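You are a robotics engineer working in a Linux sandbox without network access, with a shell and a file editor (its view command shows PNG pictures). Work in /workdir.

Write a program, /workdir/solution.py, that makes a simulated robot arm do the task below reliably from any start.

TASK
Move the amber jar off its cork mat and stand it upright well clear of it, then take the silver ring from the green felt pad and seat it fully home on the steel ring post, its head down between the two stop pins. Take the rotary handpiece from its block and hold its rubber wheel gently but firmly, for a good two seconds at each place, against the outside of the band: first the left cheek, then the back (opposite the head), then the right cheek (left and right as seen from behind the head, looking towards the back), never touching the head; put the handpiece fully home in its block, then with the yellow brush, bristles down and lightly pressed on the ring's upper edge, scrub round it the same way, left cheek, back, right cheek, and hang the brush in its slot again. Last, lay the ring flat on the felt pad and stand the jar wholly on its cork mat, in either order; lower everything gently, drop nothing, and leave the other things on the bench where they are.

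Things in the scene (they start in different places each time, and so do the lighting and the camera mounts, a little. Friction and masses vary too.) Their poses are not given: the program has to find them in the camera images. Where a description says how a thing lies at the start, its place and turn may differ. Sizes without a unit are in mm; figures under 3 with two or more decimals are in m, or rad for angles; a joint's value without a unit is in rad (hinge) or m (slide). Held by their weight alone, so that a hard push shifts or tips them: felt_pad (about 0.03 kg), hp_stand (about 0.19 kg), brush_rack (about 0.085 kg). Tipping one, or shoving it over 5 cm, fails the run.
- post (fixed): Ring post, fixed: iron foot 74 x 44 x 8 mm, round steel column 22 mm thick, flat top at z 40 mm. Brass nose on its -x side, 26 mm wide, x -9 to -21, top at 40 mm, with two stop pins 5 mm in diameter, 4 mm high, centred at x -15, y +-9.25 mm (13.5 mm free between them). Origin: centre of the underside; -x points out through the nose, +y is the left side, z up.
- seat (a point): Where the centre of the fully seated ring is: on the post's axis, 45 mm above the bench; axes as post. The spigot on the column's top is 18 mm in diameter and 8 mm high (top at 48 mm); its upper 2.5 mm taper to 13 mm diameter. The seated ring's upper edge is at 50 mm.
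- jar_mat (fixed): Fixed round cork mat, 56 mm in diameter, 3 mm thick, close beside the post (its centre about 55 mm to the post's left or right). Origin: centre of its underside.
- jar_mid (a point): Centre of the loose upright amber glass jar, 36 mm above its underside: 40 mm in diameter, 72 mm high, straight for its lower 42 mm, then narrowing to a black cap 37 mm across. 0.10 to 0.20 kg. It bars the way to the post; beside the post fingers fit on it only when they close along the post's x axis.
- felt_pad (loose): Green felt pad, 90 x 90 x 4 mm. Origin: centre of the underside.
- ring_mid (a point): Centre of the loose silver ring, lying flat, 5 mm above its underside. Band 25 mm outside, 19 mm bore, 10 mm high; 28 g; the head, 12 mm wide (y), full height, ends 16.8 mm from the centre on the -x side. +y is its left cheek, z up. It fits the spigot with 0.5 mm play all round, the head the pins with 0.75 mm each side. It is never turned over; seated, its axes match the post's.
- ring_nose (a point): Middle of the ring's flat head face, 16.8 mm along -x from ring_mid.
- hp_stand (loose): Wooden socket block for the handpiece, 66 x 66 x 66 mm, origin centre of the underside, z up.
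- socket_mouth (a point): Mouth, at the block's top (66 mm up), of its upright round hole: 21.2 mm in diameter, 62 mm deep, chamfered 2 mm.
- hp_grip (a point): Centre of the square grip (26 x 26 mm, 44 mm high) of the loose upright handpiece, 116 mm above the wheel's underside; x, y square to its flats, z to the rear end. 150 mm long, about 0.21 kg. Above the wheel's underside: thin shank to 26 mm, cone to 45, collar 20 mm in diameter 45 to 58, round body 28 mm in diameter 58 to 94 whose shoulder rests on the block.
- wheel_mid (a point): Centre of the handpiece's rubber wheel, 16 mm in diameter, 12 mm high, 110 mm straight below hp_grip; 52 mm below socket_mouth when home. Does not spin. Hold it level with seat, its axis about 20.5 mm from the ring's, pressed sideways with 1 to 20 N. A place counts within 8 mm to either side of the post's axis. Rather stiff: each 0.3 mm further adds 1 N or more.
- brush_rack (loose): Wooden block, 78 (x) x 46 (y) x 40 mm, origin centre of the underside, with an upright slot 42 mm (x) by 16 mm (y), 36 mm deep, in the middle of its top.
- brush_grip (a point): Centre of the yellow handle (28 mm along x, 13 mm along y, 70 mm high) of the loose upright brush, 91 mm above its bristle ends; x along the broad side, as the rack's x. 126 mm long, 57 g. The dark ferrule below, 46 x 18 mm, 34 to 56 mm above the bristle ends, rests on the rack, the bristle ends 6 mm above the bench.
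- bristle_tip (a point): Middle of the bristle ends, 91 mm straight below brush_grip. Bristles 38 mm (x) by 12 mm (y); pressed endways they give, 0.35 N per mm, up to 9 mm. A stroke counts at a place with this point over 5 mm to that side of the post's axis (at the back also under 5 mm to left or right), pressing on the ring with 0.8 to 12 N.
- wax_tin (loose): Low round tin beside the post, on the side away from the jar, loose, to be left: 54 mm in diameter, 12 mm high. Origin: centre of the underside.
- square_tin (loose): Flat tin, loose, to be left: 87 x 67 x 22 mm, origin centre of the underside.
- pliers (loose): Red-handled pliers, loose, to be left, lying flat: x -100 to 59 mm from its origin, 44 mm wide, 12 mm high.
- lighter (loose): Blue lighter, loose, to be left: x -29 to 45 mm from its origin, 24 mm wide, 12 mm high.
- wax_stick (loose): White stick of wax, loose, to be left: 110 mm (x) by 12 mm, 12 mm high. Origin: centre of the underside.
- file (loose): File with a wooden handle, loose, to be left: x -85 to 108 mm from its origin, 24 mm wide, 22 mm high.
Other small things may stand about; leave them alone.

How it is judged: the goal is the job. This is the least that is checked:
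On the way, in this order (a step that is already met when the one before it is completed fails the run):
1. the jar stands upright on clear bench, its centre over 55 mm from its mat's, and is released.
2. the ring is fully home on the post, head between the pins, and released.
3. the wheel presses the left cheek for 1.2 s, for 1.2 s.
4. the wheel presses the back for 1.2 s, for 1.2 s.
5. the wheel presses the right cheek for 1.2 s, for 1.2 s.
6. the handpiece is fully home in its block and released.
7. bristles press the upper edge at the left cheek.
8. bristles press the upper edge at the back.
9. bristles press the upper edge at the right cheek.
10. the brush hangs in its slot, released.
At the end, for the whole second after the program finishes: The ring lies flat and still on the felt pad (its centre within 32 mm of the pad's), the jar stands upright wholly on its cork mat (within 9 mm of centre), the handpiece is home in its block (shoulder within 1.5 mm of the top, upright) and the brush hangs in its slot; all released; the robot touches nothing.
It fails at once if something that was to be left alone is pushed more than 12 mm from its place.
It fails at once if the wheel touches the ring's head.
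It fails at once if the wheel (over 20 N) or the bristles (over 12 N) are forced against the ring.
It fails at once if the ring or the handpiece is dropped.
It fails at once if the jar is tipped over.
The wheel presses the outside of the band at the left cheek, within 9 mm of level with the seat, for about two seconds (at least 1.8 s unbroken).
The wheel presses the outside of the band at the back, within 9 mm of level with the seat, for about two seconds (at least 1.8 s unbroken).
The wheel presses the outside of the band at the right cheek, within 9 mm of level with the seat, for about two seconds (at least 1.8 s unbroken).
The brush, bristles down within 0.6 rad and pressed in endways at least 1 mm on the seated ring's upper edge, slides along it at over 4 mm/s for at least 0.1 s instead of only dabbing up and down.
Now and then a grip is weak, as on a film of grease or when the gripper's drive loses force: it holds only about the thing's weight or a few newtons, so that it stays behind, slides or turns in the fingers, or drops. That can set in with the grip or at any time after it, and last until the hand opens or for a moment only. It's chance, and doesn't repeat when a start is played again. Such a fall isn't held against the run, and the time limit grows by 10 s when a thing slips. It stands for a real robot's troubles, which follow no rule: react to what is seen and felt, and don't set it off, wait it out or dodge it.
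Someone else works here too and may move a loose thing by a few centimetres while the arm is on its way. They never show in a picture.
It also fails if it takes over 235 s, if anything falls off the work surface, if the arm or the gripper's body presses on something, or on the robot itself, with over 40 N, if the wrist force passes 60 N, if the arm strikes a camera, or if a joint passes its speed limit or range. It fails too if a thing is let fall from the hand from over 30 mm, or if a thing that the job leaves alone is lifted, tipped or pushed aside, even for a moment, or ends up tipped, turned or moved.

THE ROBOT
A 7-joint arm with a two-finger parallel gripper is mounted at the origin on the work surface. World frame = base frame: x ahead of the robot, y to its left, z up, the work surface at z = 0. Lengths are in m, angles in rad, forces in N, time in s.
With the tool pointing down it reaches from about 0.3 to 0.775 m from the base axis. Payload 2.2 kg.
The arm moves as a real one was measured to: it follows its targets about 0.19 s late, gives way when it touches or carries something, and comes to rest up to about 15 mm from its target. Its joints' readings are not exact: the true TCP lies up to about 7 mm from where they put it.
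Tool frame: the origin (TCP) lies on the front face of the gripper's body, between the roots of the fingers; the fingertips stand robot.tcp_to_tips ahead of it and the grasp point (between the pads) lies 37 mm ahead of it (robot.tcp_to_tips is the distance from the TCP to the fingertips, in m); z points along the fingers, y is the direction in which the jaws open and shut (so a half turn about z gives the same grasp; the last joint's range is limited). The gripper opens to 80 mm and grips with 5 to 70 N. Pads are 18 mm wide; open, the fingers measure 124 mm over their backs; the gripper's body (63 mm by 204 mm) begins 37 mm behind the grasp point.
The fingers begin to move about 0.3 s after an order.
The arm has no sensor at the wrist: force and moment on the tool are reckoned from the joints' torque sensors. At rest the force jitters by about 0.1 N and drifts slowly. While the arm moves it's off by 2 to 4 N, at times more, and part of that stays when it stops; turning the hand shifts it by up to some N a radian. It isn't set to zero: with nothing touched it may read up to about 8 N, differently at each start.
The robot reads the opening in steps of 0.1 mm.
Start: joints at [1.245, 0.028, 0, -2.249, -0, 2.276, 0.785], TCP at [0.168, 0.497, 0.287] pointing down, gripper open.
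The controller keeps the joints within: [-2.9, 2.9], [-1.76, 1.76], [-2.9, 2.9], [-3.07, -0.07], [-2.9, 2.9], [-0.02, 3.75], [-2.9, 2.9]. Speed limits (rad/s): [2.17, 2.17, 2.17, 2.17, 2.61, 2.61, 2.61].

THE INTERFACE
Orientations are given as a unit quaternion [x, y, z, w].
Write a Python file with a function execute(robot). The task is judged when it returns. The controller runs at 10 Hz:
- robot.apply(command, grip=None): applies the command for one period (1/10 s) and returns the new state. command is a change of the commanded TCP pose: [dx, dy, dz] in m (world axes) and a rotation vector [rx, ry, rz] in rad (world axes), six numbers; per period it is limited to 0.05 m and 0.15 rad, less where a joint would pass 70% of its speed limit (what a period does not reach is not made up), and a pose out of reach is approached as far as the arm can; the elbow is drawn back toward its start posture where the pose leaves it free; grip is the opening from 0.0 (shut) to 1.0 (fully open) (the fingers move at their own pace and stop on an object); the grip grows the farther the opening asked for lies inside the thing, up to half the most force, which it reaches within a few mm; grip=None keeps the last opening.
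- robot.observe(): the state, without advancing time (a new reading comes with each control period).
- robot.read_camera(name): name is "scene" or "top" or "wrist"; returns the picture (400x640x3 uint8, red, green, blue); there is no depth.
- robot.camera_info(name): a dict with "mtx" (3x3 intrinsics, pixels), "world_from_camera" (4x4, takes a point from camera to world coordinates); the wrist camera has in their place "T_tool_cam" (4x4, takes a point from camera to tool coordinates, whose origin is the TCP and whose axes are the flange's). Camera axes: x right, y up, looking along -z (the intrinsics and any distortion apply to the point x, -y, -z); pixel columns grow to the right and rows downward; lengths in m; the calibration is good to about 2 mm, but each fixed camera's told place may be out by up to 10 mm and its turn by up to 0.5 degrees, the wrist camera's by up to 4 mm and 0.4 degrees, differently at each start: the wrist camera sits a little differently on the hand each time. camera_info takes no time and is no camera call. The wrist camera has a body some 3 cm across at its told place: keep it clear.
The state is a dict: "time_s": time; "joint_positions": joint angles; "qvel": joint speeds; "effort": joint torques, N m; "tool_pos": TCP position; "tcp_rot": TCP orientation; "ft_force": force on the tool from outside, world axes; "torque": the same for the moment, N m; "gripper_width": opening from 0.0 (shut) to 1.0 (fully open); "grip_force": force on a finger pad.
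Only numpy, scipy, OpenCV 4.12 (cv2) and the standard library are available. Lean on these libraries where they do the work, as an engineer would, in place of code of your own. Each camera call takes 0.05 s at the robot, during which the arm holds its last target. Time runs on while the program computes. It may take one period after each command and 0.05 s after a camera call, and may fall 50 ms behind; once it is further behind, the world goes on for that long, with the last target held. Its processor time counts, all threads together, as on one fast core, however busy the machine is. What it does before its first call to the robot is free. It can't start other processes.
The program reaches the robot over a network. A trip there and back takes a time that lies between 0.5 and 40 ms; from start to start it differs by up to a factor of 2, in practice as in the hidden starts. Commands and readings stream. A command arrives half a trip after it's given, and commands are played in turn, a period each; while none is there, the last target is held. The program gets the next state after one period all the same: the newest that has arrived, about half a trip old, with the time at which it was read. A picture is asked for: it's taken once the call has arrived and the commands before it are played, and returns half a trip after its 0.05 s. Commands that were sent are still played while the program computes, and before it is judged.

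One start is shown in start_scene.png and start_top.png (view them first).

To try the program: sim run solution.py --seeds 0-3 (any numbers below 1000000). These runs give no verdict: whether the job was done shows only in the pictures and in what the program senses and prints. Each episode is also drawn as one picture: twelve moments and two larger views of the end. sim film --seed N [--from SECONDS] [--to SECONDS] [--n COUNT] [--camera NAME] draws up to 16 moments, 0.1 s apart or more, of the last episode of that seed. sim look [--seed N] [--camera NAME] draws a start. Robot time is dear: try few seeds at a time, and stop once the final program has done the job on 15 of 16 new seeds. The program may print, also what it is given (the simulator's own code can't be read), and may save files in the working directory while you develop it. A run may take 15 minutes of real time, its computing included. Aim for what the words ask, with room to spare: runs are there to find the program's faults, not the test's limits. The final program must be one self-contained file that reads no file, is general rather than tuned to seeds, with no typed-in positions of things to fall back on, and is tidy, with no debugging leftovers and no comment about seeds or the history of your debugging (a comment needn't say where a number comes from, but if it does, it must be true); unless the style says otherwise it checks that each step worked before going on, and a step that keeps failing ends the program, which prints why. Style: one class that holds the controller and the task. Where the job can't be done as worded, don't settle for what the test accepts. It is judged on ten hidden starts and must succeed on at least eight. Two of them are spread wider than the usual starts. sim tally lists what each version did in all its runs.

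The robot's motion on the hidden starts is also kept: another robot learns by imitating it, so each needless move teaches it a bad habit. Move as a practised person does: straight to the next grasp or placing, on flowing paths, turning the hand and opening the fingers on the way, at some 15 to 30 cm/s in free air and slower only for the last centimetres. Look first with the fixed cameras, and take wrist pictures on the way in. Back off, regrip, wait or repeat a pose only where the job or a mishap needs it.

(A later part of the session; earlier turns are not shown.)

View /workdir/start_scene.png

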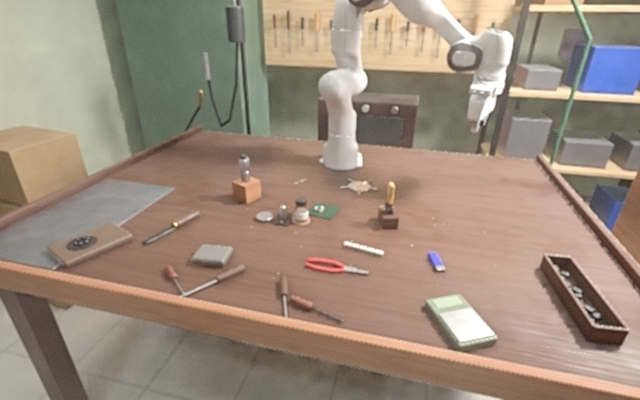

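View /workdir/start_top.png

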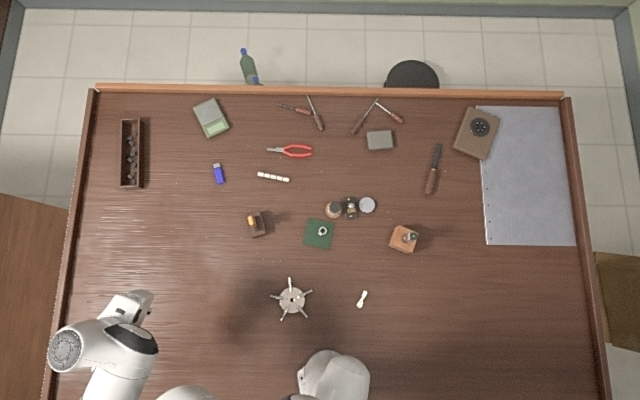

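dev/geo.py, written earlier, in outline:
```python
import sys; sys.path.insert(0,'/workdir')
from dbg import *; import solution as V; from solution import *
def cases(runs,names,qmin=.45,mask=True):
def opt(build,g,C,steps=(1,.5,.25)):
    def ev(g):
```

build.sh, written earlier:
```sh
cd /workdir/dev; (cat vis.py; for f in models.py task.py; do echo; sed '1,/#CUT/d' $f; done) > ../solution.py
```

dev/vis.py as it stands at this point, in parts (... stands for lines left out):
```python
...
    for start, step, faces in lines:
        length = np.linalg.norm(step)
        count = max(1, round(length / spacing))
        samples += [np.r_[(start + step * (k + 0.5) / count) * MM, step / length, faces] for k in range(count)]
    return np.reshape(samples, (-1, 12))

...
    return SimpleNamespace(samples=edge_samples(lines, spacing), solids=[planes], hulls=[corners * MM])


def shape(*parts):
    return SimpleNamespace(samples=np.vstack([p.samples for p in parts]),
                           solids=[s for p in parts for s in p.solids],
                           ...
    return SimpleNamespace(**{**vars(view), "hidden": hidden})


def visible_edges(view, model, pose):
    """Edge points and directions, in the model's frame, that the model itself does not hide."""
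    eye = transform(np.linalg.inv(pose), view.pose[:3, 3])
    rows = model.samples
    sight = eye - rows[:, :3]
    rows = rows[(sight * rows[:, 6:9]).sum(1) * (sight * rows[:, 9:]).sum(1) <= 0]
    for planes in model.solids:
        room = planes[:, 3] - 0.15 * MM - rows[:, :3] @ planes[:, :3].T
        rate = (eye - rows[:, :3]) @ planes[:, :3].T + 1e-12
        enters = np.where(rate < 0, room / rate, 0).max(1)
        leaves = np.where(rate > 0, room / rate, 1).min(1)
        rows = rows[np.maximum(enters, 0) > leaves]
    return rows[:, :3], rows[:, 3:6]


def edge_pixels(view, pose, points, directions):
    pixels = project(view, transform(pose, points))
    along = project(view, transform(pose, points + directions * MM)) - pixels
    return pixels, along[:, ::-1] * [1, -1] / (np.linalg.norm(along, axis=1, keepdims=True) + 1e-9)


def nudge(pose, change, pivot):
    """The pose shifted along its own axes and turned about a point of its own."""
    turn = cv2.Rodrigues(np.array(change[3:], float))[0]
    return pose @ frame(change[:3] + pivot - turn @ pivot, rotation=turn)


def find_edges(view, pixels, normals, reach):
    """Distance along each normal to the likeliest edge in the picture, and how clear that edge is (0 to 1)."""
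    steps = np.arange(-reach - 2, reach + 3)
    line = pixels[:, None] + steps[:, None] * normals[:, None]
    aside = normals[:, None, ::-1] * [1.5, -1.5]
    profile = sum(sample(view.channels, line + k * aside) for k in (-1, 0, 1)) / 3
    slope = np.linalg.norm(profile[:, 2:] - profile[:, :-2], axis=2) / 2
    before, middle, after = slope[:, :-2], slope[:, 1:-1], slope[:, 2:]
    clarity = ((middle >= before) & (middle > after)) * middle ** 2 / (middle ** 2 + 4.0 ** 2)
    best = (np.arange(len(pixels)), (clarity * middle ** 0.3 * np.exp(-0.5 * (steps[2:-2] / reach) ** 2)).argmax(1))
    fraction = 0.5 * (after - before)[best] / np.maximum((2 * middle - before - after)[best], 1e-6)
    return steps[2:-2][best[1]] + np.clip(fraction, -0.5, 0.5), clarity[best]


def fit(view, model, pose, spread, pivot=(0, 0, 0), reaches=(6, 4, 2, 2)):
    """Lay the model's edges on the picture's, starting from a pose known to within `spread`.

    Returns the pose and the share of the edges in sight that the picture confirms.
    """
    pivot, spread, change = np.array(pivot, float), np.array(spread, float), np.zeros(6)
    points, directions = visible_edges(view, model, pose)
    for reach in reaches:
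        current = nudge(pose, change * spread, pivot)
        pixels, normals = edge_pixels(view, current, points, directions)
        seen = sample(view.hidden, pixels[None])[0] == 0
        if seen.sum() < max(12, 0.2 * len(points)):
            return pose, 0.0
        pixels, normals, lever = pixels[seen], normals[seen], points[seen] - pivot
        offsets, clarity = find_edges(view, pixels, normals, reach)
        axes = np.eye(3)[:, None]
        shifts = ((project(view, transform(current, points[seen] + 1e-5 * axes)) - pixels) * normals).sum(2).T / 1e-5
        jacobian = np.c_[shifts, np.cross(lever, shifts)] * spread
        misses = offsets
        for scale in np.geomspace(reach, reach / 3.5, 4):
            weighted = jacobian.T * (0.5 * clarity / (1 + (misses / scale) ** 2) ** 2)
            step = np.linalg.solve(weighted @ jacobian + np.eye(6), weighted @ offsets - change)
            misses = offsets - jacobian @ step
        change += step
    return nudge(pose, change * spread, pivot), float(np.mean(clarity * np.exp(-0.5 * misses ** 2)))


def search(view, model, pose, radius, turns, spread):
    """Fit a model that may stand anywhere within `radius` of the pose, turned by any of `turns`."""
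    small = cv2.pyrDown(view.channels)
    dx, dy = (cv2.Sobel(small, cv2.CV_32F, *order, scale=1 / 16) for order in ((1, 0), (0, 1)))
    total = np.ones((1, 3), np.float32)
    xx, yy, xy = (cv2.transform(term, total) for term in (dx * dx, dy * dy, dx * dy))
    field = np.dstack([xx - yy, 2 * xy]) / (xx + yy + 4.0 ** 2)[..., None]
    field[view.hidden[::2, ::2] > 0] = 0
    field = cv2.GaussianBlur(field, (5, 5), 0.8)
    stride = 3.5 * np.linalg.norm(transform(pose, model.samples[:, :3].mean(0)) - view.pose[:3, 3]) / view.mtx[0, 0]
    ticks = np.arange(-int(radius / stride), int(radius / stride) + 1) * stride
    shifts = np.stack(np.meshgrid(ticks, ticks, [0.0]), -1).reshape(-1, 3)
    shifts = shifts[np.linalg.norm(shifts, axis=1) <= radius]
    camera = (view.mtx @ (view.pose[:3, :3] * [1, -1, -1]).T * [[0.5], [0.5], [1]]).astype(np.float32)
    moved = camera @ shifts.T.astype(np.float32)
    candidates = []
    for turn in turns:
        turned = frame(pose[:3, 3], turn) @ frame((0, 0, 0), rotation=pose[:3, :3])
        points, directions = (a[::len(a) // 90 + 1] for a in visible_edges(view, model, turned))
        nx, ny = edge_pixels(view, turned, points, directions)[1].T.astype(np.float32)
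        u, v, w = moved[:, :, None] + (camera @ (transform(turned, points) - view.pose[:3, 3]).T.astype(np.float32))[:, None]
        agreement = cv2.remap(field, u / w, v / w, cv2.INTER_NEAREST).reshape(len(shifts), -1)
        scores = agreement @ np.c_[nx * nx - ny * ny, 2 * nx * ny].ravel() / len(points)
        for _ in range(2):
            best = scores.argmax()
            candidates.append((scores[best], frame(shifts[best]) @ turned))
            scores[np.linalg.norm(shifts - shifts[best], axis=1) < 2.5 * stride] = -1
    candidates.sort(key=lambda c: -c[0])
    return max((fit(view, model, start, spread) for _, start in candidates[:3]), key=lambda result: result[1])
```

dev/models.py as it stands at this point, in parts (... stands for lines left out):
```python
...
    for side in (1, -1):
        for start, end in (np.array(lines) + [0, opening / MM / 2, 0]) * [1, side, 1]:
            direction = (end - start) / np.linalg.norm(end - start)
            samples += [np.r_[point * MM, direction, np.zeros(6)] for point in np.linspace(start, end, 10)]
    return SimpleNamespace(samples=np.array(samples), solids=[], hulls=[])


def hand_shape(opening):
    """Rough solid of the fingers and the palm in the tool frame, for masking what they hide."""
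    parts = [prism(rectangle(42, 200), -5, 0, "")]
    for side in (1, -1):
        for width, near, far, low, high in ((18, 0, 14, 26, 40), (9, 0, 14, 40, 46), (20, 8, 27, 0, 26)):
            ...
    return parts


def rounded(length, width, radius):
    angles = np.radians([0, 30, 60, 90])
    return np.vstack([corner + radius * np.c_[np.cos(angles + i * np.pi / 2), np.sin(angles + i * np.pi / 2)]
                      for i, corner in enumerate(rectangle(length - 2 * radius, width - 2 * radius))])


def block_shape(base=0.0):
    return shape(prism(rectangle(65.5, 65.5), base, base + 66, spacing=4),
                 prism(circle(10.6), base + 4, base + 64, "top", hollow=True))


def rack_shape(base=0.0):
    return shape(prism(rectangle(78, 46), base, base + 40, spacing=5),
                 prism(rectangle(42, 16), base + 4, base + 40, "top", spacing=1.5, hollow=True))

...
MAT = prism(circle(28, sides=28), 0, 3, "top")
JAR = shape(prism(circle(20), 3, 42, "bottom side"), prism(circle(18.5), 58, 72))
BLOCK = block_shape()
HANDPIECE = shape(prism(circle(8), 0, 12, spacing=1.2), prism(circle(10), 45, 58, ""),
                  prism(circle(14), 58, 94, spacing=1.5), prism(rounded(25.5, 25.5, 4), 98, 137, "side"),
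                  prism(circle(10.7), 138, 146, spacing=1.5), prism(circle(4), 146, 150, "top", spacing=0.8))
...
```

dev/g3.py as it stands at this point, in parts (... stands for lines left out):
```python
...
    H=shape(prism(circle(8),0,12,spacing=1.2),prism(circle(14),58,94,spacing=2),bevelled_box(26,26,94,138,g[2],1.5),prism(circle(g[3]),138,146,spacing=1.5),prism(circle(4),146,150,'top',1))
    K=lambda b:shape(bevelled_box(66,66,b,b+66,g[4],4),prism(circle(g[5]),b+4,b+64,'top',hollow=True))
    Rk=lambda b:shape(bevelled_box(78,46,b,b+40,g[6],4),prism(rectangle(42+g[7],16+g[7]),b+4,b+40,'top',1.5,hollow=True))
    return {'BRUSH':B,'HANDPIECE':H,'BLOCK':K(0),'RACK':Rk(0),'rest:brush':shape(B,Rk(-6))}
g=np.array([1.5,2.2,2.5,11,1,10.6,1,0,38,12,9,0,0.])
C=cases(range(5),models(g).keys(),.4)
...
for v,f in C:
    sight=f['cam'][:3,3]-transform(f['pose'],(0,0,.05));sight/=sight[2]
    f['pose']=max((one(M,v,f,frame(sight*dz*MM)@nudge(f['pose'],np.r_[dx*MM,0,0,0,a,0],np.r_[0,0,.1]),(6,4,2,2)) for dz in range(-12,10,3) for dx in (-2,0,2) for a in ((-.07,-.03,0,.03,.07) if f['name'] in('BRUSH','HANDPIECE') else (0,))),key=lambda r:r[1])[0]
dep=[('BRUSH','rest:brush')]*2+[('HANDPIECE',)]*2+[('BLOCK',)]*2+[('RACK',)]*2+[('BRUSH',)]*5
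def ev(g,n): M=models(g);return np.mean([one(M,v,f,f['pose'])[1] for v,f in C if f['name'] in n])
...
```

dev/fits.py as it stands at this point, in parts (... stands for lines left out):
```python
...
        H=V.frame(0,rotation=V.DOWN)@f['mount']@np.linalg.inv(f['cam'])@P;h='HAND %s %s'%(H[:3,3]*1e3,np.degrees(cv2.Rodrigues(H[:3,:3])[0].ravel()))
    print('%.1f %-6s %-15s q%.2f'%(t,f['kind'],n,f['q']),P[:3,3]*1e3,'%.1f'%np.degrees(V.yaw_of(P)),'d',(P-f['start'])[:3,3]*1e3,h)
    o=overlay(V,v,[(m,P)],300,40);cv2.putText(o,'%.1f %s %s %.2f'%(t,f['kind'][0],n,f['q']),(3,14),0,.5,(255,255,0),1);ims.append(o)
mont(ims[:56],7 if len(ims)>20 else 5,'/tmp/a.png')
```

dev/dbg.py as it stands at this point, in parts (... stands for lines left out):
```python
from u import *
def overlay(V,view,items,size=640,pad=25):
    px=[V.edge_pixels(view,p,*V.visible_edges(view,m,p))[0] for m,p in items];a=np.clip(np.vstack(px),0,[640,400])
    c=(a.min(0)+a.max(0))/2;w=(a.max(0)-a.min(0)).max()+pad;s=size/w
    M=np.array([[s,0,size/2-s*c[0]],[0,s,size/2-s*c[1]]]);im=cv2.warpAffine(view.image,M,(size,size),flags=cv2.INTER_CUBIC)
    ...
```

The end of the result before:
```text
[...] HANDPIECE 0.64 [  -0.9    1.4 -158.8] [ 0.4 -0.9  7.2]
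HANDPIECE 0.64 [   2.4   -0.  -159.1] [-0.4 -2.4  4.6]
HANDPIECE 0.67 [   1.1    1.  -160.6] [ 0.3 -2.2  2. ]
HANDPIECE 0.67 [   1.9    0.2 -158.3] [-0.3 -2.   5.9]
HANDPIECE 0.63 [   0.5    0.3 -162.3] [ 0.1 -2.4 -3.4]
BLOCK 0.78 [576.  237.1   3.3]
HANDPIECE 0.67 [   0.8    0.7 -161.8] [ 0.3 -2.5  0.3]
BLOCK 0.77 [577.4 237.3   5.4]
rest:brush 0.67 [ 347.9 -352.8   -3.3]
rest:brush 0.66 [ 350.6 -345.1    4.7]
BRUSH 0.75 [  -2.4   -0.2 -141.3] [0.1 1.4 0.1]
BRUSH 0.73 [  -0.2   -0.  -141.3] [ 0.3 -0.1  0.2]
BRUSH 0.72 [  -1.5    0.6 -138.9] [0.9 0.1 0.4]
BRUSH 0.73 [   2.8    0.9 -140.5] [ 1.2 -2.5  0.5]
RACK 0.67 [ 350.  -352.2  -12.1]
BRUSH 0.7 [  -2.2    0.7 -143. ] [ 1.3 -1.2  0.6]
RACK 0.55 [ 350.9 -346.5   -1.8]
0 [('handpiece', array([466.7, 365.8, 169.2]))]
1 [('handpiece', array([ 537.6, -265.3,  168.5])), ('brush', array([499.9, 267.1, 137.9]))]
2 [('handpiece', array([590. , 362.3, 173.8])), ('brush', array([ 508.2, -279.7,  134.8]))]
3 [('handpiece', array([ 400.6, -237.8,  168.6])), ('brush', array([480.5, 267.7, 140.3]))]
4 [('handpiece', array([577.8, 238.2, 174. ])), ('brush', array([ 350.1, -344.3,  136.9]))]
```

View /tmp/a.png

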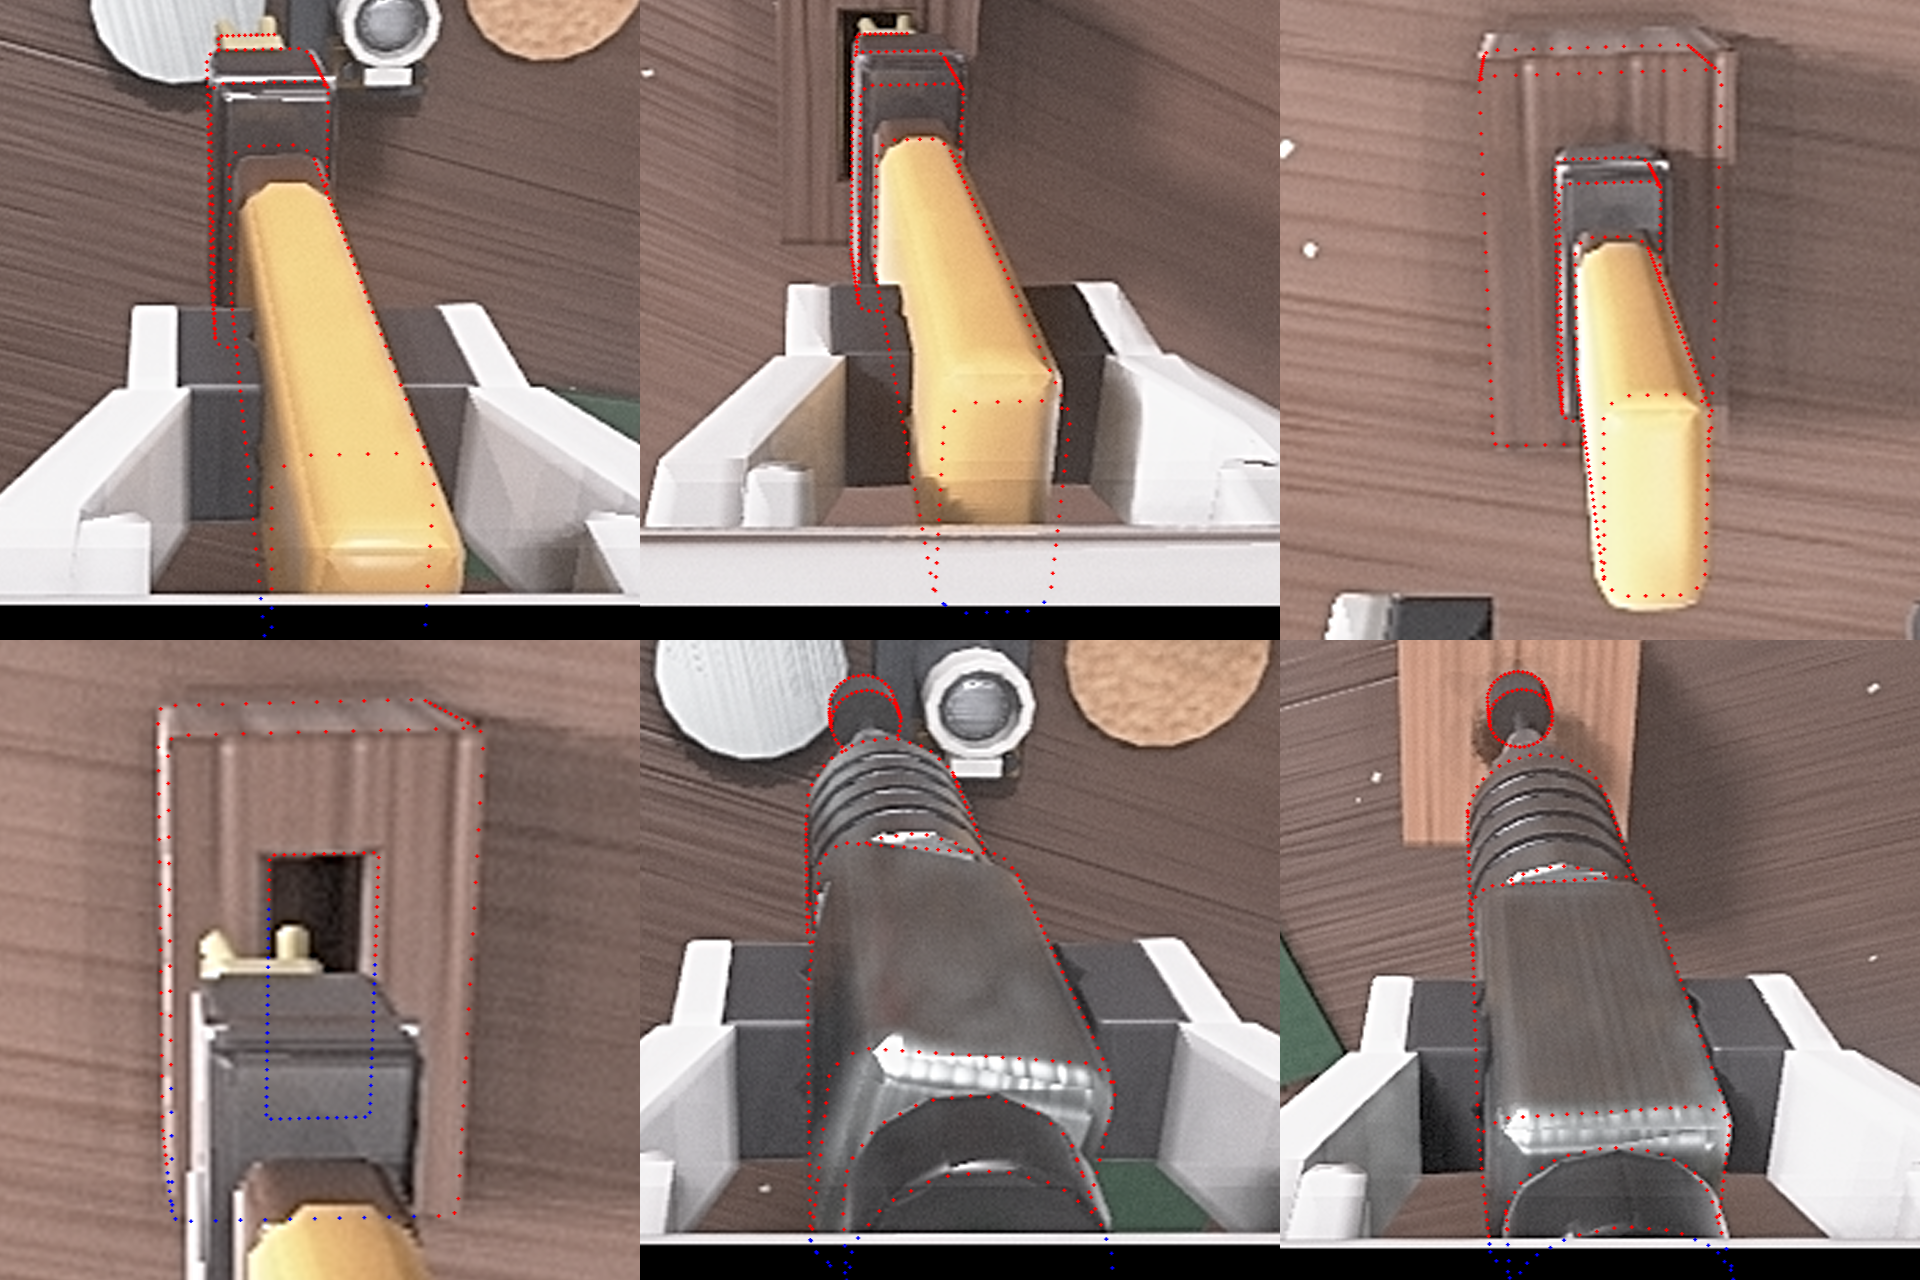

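```bash
cd /workdir/dev; python3 - <<'E'
t=open('vis.py').read()
t=t.replace("step / length, faces] for k","step / length, faces, 0] for k").replace("(-1, 12)","(-1, 13)").replace("(0, 12)","(0, 13)")
t=t.replace("def shape(*parts):",'''def yellow(part):
    """Mark a convex part's silhouette as the border of a yellow area: the last number of each sample."""
    part.samples[:, 12] = part.samples[:, 6:12].any(axis=1)
    return part


def shape(*parts):''')
t=t[:t.index("def visible_edges")]+'''def visible_edges(view, model, pose):
    """The model's edge samples that it does not hide itself."""
    eye = transform(np.linalg.inv(pose), view.pose[:3, 3])
    rows = model.samples
    sight = eye - rows[:, :3]
    rows = rows[(sight * rows[:, 6:9]).sum(1) * (sight * rows[:, 9:12]).sum(1) <= 0]
    for planes in model.solids:
        room = planes[:, 3] - 0.15 * MM - rows[:, :3] @ planes[:, :3].T
        rate = (eye - rows[:, :3]) @ planes[:, :3].T + 1e-12
        enters = np.where(rate < 0, room / rate, 0).max(1)
        leaves = np.where(rate > 0, room / rate, 1).min(1)
        rows = rows[np.maximum(enters, 0) > leaves]
    return rows


def edge_pixels(view, pose, rows):
    """Where edge samples fall in the picture, and their normals there, outward on a silhouette."""
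    points = rows[:, :3]
    pixels, along, outside = project(view, transform(
        pose, [points, points + rows[:, 3:6] * MM, points + (rows[:, 6:9] + rows[:, 9:12]) * MM]))
    normals = (along - pixels)[:, ::-1] * [1, -1]
    signs = np.where((normals * (outside - pixels)).sum(1) < 0, -1, 1)
    return pixels, normals * (signs / (np.linalg.norm(normals, axis=1) + 1e-9))[:, None]


def nudge(pose, change, pivot):
    """The pose shifted along its own axes and turned about a point of its own."""
    turn = cv2.Rodrigues(np.array(change[3:], float))[0]
    return pose @ frame(change[:3] + pivot - turn @ pivot, rotation=turn)


def find_edges(view, pixels, normals, is_yellow, reach):
    """Distance along each normal to the likeliest edge in the picture, and how clear that edge is (0 to 1)."""
    steps = np.arange(-reach - 2, reach + 3)
    line = pixels[:, None] + steps[:, None] * normals[:, None]
    aside = normals[:, None, ::-1] * [1.5, -1.5]
    left, centre, right = (sample(view.channels, line + k * aside) for k in (-1, 0, 1))
    profile = (left + centre + right) / 3
    across = (profile[:, 2:] - profile[:, :-2]) / 2
    slope = np.sqrt(np.maximum((across ** 2 - ((left - right)[:, 1:-1] / 2) ** 2).sum(2), 0))
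    slope = np.where(is_yellow[:, None], np.maximum(-across[..., 2] - 8, 0), slope)
    before, middle, after = slope[:, :-2], slope[:, 1:-1], slope[:, 2:]
    power = middle ** 2
    clarity = ((middle >= before) & (middle > after)) * (power / (power + 4 ** 2) + power / (power + 10 ** 2)) / 2
    best = (np.arange(len(pixels)), (clarity * middle ** 0.3 * np.exp(-0.5 * (steps[2:-2] / reach) ** 2)).argmax(1))
    fraction = 0.5 * (after - before)[best] / np.maximum((2 * middle - before - after)[best], 1e-6)
    return steps[2:-2][best[1]] + np.clip(fraction, -0.5, 0.5), clarity[best]


def fit(view, model, pose, spread, pivot=(0, 0, 0), reaches=(6, 4, 2, 2)):
    """Lay the model's edges on the picture's, starting from a pose known to within `spread`.

    Returns the pose and the share of the edges in sight that the picture confirms.
    """
    pivot, spread, change = np.array(pivot, float), np.array(spread, float), np.zeros(6)
    edges = visible_edges(view, model, pose)
    for reach in reaches:
        current = nudge(pose, change * spread, pivot)
        pixels, normals = edge_pixels(view, current, edges)
        seen = sample(view.hidden, pixels[None])[0] == 0 if len(edges) else np.zeros(0, bool)
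        if seen.sum() < max(12, 0.3 * len(edges)):
            return pose, 0.0
        pixels, normals, points, is_yellow = pixels[seen], normals[seen], edges[seen, :3], edges[seen, 12]
        offsets, clarity = find_edges(view, pixels, normals, is_yellow > 0, reach)
        shifts = ((project(view, transform(current, points + 1e-5 * np.eye(3)[:, None])) - pixels) * normals).sum(2).T / 1e-5
        jacobian = np.c_[shifts, np.cross(points - pivot, shifts)] * spread
        misses, trust = offsets, 1 + 2 * is_yellow
        for scale in np.geomspace(reach, reach / 3.5, 4):
            weighted = jacobian.T * (0.5 * trust * clarity / (1 + (misses / scale / trust) ** 2) ** 2)
            step = np.linalg.solve(weighted @ jacobian + np.eye(6), weighted @ offsets - change)
            misses = offsets - jacobian @ step
        change += step
    return nudge(pose, change * spread, pivot), float(np.average(clarity * np.exp(-0.5 * misses ** 2), weights=trust))


def likeliest(view, model, poses, shifts, count):
    """Of all the poses, each moved by each of the shifts, the few whose edges best line up with the picture's."""
    small = cv2.pyrDown(view.channels)
    dx, dy = (cv2.Sobel(small, cv2.CV_32F, *order, scale=1 / 16) for order in ((1, 0), (0, 1)))
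    xx, yy, xy = (cv2.transform(term, np.ones((1, 3), np.float32)) for term in (dx * dx, dy * dy, dx * dy))
    field = np.dstack([xx - yy, 2 * xy]) / (xx + yy + 5.0 ** 2)[..., None]
    field[view.hidden[::2, ::2] > 0] = 0
    field = cv2.GaussianBlur(field, (5, 5), 0.7)
    camera = (view.mtx @ (view.pose[:3, :3] * [1, -1, -1]).T * [[0.5], [0.5], [1]]).astype(np.float32)
    moved = camera @ shifts.T.astype(np.float32)
    candidates = []
    for pose in poses:
        edges = visible_edges(view, model, pose)
        edges = edges[::len(edges) // 110 + 1]
        nx, ny = edge_pixels(view, pose, edges)[1].T
        placed = camera @ (transform(pose, edges[:, :3]) - view.pose[:3, 3]).T.astype(np.float32)
        u, v, w = moved[:, :, None] + placed[:, None]
        expected = np.c_[nx * nx - ny * ny, 2 * nx * ny] * (1 + 2 * edges[:, 12:]) / len(edges)
        scores = cv2.remap(field, u / w, v / w, cv2.INTER_NEAREST).reshape(len(shifts), -1) @ np.float32(expected.ravel())
        for _ in range(3):
            best = scores.argmax()
            candidates.append((scores[best], frame(shifts[best]) @ pose))
            scores[np.linalg.norm(shifts - shifts[best], axis=1) < 0.004] = -1
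    return [pose for _, pose in sorted(candidates, key=lambda c: -c[0])[:count]]


def best_of(results):
    return max(results, key=lambda result: result[1])


def search(view, model, pose, radius, turns, spread):
    """Fit a model that may stand anywhere within `radius` of the pose, turned by any of `turns`."""
    stride = 3.5 * np.linalg.norm(transform(pose, model.samples[:, :3].mean(0)) - view.pose[:3, 3]) / view.mtx[0, 0]
    ticks = np.arange(-int(radius / stride), int(radius / stride) + 1) * stride
    shifts = np.stack(np.meshgrid(ticks, ticks, [0.0]), -1).reshape(-1, 3)
    poses = [frame(pose[:3, 3], turn) @ frame(0, rotation=pose[:3, :3]) for turn in turns]
    starts = likeliest(view, model, poses, shifts[np.linalg.norm(shifts, axis=1) <= radius], 3)
    return best_of(fit(view, model, start, spread) for start in starts)


def refine_depth(view, model, result, spread):
    """Refit from nearer and farther along the line of sight, where a fit most easily settles on wrong edges."""
    sight = view.pose[:3, 3] - transform(result[0], model.samples[:, :3].mean(0))
    starts = [frame(sight / sight[2] * rise) @ result[0] for rise in (-0.006, 0.006)]
    return best_of([result] + [fit(view, model, start, spread, reaches=(4, 3, 2)) for start in starts])
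'''
open('vis.py','w').write(t)
t=open('models.py').read()
t=t.replace("direction, np.zeros(6)]","direction, np.zeros(7)]").replace("rectangle(42, 200), -5, 0","rectangle(44, 200), -5, 0")
a=t.index("def rounded");b=t.index("def block_shape");t=t[:a]+t[b:]
t=t.replace("rectangle(65.5, 65.5)","rectangle(65.8, 65.8)").replace("prism(rectangle(78, 46), base, base + 40, spacing=5)","bevelled_box(78, 46, base, base + 40, 0.8, spacing=4)")
t=t[:t.index("HANDPIECE =")]+'''HANDPIECE_ENDS = shape(prism(circle(8), 0, 12, spacing=1.2), prism(circle(10), 45, 58, ""),
                       prism(circle(14), 58, 94, spacing=2), prism(circle(11), 138, 146, spacing=1.2),
                       prism(circle(4), 146, 150, "top", spacing=0.8))
HANDPIECE = shape(HANDPIECE_ENDS, bevelled_box(26, 26, 94, 138, 2.5, spacing=1.5))
RACK = rack_shape()
BRUSH = shape(prism(rectangle(38, 12), 9, 34, "bottom", spacing=1.2), bevelled_box(46, 18, 34, 56, 1.3),
              yellow(bevelled_box(28, 13, 56, 126, 2, spacing=1.5)))
'''
open('models.py','w').write(t)
E
sh build.sh; sed -i 's/p,\*V.visible_edges/p,V.visible_edges/' dbg.py
cat > g4.py <<'E'
from geo import *
import time
def grip_search(v,m,T,name):
    g=THINGS[name].grip;sp=[.004,.0003,.004,.004,.04,.003]
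    poses=[T@frame((0,0,.037),rotation=DOWN@Rotation.from_euler('y',a).as_matrix())@frame((0,0,-g)) for a in np.arange(-.2,.21,.025)]
    sh=np.stack(np.meshgrid(np.arange(-8,8.1,1),[0],np.arange(-12,24,1.5)),-1).reshape(-1,3)*MM@T[:3,:3].T
    return [fit(v,m,p,sp,(0,0,g),(4,3,2,2)) for p in likeliest(v,m,poses,sh,5)]
ims=[]
for name in ('brush','handpiece'):
  for r in range(5):
    print(r)
    for v,f in cases([r],(name.upper(),),.3,False):
        T=f['cam']@np.linalg.inv(f['mount']);th=THINGS[name];t=time.time()
        m=shape(th.model,as_screen(hand_shape(th.width),np.linalg.inv(frame((0,0,.037+th.grip),rotation=DOWN))))
        rs=grip_search(v,m,T,name);p,q=best_of(rs);Hs=[frame(0,rotation=DOWN)@np.linalg.inv(T)@p for p,_ in rs];H=frame(0,rotation=DOWN)@np.linalg.inv(T)@p
        print(name,round(q,2),(H[:3,3]*1e3).round(1),np.degrees(cv2.Rodrigues(H[:3,:3])[0].ravel()).round(1),' '.join('%.0f:%.2f'%(h[2,3]*-1e3,x[1]) for h,x in zip(Hs,rs)),round(time.time()-t,3))
    if r and name=='brush': ims.append(overlay(V,v,[(m,p)],640))
for v,f in cases(range(1,5),('rest:brush','RACK')):
    m=THINGS['brush'].at_rest if ':' in f['name'] else RACK;sp=[.01,.01,.008,.002,.002,.2]
    p,q=refine_depth(v,m,fit(v,m,f['pose'],sp),sp);print(f['name'],round(q,2),(p[:3,3]*1e3).round(1))
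    if ':' in f['name']: ims.append(overlay(V,v,[(m,p)],640))
mont(ims[:4]+[ims[5],ims[7]],3,'/tmp/a.png')
E
OMP_NUM_THREADS=1 OPENBLAS_NUM_THREADS=1 python3 g4.py
```

View /tmp/a.png

```text
0
1
brush 0.58 [  -6.1   -0.9 -127.8] [-0.3  2.5 -0. ] 128:0.58 127:0.56 131:0.49 130:0.56 127:0.50 0.035
brush 0.59 [  -4.4   -1.4 -126.9] [-0.5  1.2 -0. ] 127:0.56 128:0.58 132:0.47 128:0.54 127:0.59 0.033
brush 0.57 [  -4.8   -1.5 -127.9] [-0.5  1.3 -0. ] 127:0.54 133:0.48 128:0.53 128:0.57 128:0.52 0.032
brush 0.56 [  -4.4   -1.4 -127.1] [-0.5  1.2  0. ] 127:0.53 128:0.56 127:0.56 129:0.51 129:0.48 0.032
brush 0.57 [  -5.    -1.7 -128.2] [-0.6  1.2 -0. ] 128:0.56 128:0.57 128:0.52 128:0.53 130:0.47 0.032
2
brush 0.5 [   2.    -0.5 -119.8] [-0.1  0.6  0. ] 126:0.42 126:0.44 120:0.50 121:0.48 123:0.46 0.035
brush 0.56 [   1.8   -0.6 -120.6] [-0.1  0.6  0. ] 120:0.55 124:0.47 124:0.47 120:0.54 121:0.56 0.032
brush 0.54 [   1.8   -0.6 -120.4] [-0.1  0.7  0. ] 120:0.54 124:0.46 124:0.46 120:0.50 120:0.53 0.032
brush 0.57 [  -0.    -1.1 -122.6] [-0.4  1.4 -0. ] 121:0.54 123:0.57 126:0.51 122:0.56 128:0.49 0.034
brush 0.58 [   0.9   -0.7 -121.6] [-0.2  1.  -0. ] 122:0.58 122:0.55 126:0.49 123:0.52 121:0.57 0.034
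3
brush 0.51 [  -7.8   -1.4 -129.3] [-0.5  1.9 -0. ] 128:0.46 129:0.44 128:0.48 129:0.46 129:0.51 0.033
brush 0.48 [  -7.2   -1.  -127.9] [-0.4  1.8  0. ] 128:0.46 129:0.44 129:0.45 128:0.48 128:0.43 0.032
brush 0.49 [  -6.8   -0.9 -127.5] [-0.3  1.6 -0. ] 129:0.43 127:0.45 127:0.42 129:0.44 127:0.49 0.033
brush 0.42 [  -7.6   -1.3 -129.4] [-0.5  1.5 -0. ] 128:0.39 128:0.41 129:0.42 133:0.35 129:0.41 0.032
brush 0.49 [  -7.7   -1.3 -129.2] [-0.5  1.6 -0. ] 129:0.49 129:0.46 128:0.43 130:0.48 128:0.47 0.032
4
brush 0.45 [  -0.8   -0.3 -134.4] [ 0.   0.3 -0. ] 136:0.45 134:0.44 134:0.45 137:0.45 135:0.44 0.032
brush 0.44 [  -0.5   -0.3 -133.7] [-0.1  0.3 -0. ] 134:0.44 134:0.43 136:0.41 133:0.43 134:0.44 0.033
brush 0.44 [  -0.9   -0.5 -135. ] [-0.1  0.5 -0. ] 134:0.42 135:0.44 135:0.43 136:0.43 137:0.44 0.032
brush 0.57 [  -7.8   -1.7 -144.6] [-0.4  3.   0. ] 143:0.56 144:0.57 143:0.55 143:0.54 145:0.57 0.031
brush 0.61 [  -7.4   -1.8 -145. ] [-0.5  2.6  0. ] 142:0.59 143:0.60 142:0.59 143:0.59 145:0.61 0.031
0
handpiece 0.54 [   0.2    0.4 -156. ] [ 0.1 -1.2  0. ] 156:0.53 156:0.54 159:0.45 158:0.45 156:0.53 0.047
handpiece 0.51 [  -0.     0.3 -156.1] [ 0.1 -1.2  0. ] 156:0.50 156:0.51 156:0.50 157:0.41 156:0.37 0.046
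handpiece 0.52 [   1.2    0.8 -155.9] [ 0.2 -1.7  0. ] 156:0.52 159:0.42 156:0.50 156:0.46 159:0.45 0.045
handpiece 0.49 [   0.3    0.  -156.2] [-0.  -1.4  0. ] 156:0.47 156:0.49 156:0.47 160:0.38 157:0.34 0.047
handpiece 0.49 [   1.7    0.2 -156.1] [ 0. -2.  0.] 156:0.49 156:0.48 156:0.43 156:0.40 158:0.41 0.045
handpiece 0.55 [   0.     1.2 -155.5] [ 0.4 -1.  -0. ] 156:0.55 156:0.55 156:0.54 165:0.40 158:0.44 0.044
handpiece 0.52 [  -0.4    0.4 -155.8] [ 0.1 -0.9  0. ] 156:0.52 156:0.52 156:0.52 156:0.52 159:0.43 0.046
handpiece 0.53 [  -0.     0.6 -156.1] [ 0.2 -1.1 -0. ] 156:0.53 156:0.50 165:0.43 156:0.52 156:0.52 0.047
handpiece 0.55 [   0.1    0.9 -156.1] [ 0.3 -1.2 -0. ] 156:0.55 156:0.54 162:0.46 156:0.52 156:0.53 0.044
1
handpiece 0.46 [  -0.7    0.6 -153.5] [ 0.1 -0.  -0. ] 154:0.45 154:0.43 154:0.44 154:0.46 155:0.38 0.047
handpiece 0.42 [  -0.8    0.6 -153.6] [ 0.1  0.  -0. ] 154:0.41 158:0.33 154:0.42 155:0.37 154:0.41 0.048
handpiece 0.33 [  -3.4    0.6 -153. ] [ 0.2  1.1 -0. ] 153:0.33 157:0.26 153:0.33 157:0.28 171:0.28 0.043
handpiece 0.41 [  -0.8    0.6 -153.9] [ 0.2 -0.1 -0. ] 154:0.41 154:0.40 153:0.40 158:0.34 164:0.37 0.045
handpiece 0.36 [  19.5    0.8 -154.7] [  0.3 -10.7   0. ] 155:0.34 155:0.34 153:0.27 155:0.29 155:0.36 0.048
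handpiece 0.45 [  17.7    0.9 -154.9] [ 0.4 -9.8  0. ] 155:0.44 155:0.45 155:0.44 156:0.40 155:0.44 0.047
handpiece 0.41 [  18.6    0.3 -155. ] [  0.1 -10.3   0. ] 155:0.41 155:0.41 155:0.36 153:0.34 153:0.38 0.046
handpiece 0.48 [  17.6    0.8 -154.7] [ 0.3 -9.7  0. ] 155:0.47 155:0.48 155:0.47 155:0.47 163:0.38 0.049
handpiece 0.5 [  17.8    0.8 -154.3] [ 0.3 -9.9  0. ] 155:0.50 155:0.50 154:0.50 180:0.36 179:0.31 0.048
2
handpiece 0.58 [  -2.6    0.3 -161. ] [ 0.1 -1.9  0. ] 161:0.56 161:0.55 161:0.55 165:0.47 161:0.58 0.046
handpiece 0.45 [  -2.3    0.2 -160.9] [ 0.  -2.1  0. ] 161:0.45 162:0.41 161:0.45 161:0.35 161:0.44 0.049
handpiece 0.51 [  -1.9    0.6 -160.9] [ 0.2 -2.2  0. ] 161:0.51 161:0.50 164:0.42 162:0.40 168:0.41 0.046
handpiece 0.48 [  -2.4    0.4 -160.9] [ 0.1 -2.   0. ] 161:0.48 161:0.43 161:0.48 161:0.37 161:0.29 0.045
handpiece 0.47 [   9.7    0.  -160.3] [-0.1 -7.3  0. ] 160:0.47 160:0.45 161:0.43 159:0.44 161:0.47 0.049
handpiece 0.55 [  15.7    0.  -159.8] [ -0. -10.   0.] 160:0.54 160:0.55 160:0.54 160:0.54 161:0.55 0.048
handpiece 0.46 [  16.7   -0.5 -160. ] [ -0.2 -10.7  -0. ] 161:0.44 160:0.46 161:0.45 157:0.45 158:0.45 0.046
handpiece 0.5 [  15.9   -0.5 -159.9] [ -0.3 -10.1  -0. ] 160:0.50 158:0.48 160:0.50 161:0.48 168:0.38 0.048
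handpiece 0.54 [  15.6   -0.3 -159.9] [ -0.1 -10.   -0. ] 160:0.54 160:0.54 160:0.54 161:0.52 159:0.48 0.049
3
handpiece 0.44 [  -3.4    0.8 -159.5] [ 0.3  1.1 -0. ] 154:0.41 154:0.42 164:0.41 159:0.44 156:0.44 0.045
handpiece 0.5 [  -0.9    1.4 -154.6] [ 0.4  0.1 -0. ] 155:0.39 155:0.50 155:0.48 159:0.40 164:0.43 0.048
handpiece 0.29 [ -12.9   -0.2 -156.7] [-0.1  5.4  0. ] 152:0.27 154:0.26 157:0.29 153:0.25 145:0.27 0.047
handpiece 0.41 [  -1.     0.6 -154.9] [ 0.2  0.  -0. ] 154:0.38 155:0.41 160:0.41 164:0.41 160:0.40 0.044
handpiece 0.44 [  10.3    0.6 -156. ] [ 0.2 -5.6  0. ] 156:0.42 156:0.41 156:0.44 158:0.39 156:0.39 0.047
handpiece 0.5 [  13.6    0.3 -156.1] [ 0.1 -7.1  0. ] 155:0.49 156:0.50 156:0.47 152:0.41 152:0.44 0.049
handpiece 0.44 [  14.2   -0.1 -156.2] [-0.  -7.4  0. ] 156:0.43 156:0.44 156:0.42 155:0.39 152:0.36 0.046
handpiece 0.52 [  13.9    0.2 -155.4] [ 0.  -7.4  0. ] 155:0.52 155:0.51 157:0.49 157:0.46 154:0.45 0.046
handpiece 0.54 [  13.8    0.3 -155.7] [ 0.1 -7.3  0. ] 155:0.53 155:0.53 156:0.54 156:0.52 153:0.48 0.049
4
handpiece 0.52 [  -1.9    0.3 -161.9] [ 0.1 -1.3  0. ] 162:0.51 162:0.52 162:0.50 162:0.50 162:0.52 0.044
handpiece 0.47 [  -2.1    0.6 -161.8] [ 0.2 -1.2  0. ] 162:0.47 162:0.47 162:0.46 162:0.47 162:0.41 0.045
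handpiece 0.48 [  -1.7    0.2 -162.3] [ 0.1 -1.5 -0. ] 162:0.48 163:0.47 162:0.48 162:0.48 165:0.41 0.05
handpiece 0.45 [  -1.9   -0.2 -162.3] [-0.  -1.5  0. ] 162:0.45 162:0.44 163:0.44 162:0.28 165:0.39 0.046
handpiece 0.49 [   1.5   -0.3 -162.5] [-0.1 -3.  -0. ] 162:0.48 162:0.46 162:0.49 162:0.49 168:0.38 0.045
handpiece 0.51 [   0.7    0.7 -161.5] [ 0.3 -2.3  0. ] 162:0.50 162:0.51 162:0.50 166:0.43 162:0.48 0.047
handpiece 0.5 [   0.9   -0.1 -162.2] [ 0.  -2.6 -0. ] 162:0.49 162:0.47 162:0.49 162:0.50 166:0.42 0.048
handpiece 0.51 [   0.7    0.2 -161.8] [ 0.1 -2.4 -0. ] 162:0.49 162:0.51 162:0.48 165:0.44 165:0.44 0.045
handpiece 0.54 [   0.7    0.5 -162.1] [ 0.2 -2.5  0. ] 162:0.53 162:0.54 162:0.54 164:0.47 162:0.52 0.047
rest:brush 0.58 [499.6 268.5  -0.8]
rest:brush 0.52 [497.7 265.5   1. ]
RACK 0.6 [504.4 267.5   7. ]
RACK 0.55 [504.9 268.2   7.6]
rest:brush 0.61 [ 507.4 -287.5   -5.3]
rest:brush 0.53 [ 503.7 -283.6   -9.6]
RACK 0.59 [ 513.8 -279.9    6.7]
RACK 0.54 [ 513.1 -278.3    5.4]
rest:brush 0.55 [478.8 268.2   2.7]
rest:brush 0.52 [476.  264.5   0.7]
RACK 0.65 [481.7 268.2   7.1]
RACK 0.47 [482.2 268.3   7.2]
rest:brush 0.59 [ 345.2 -356.9  -10.3]
rest:brush 0.52 [ 346.6 -349.4   -4.5]
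RACK 0.45 [ 351.9 -348.2   -0.2]
RACK 0.41 [ 352.1 -345.8    5.3]
```

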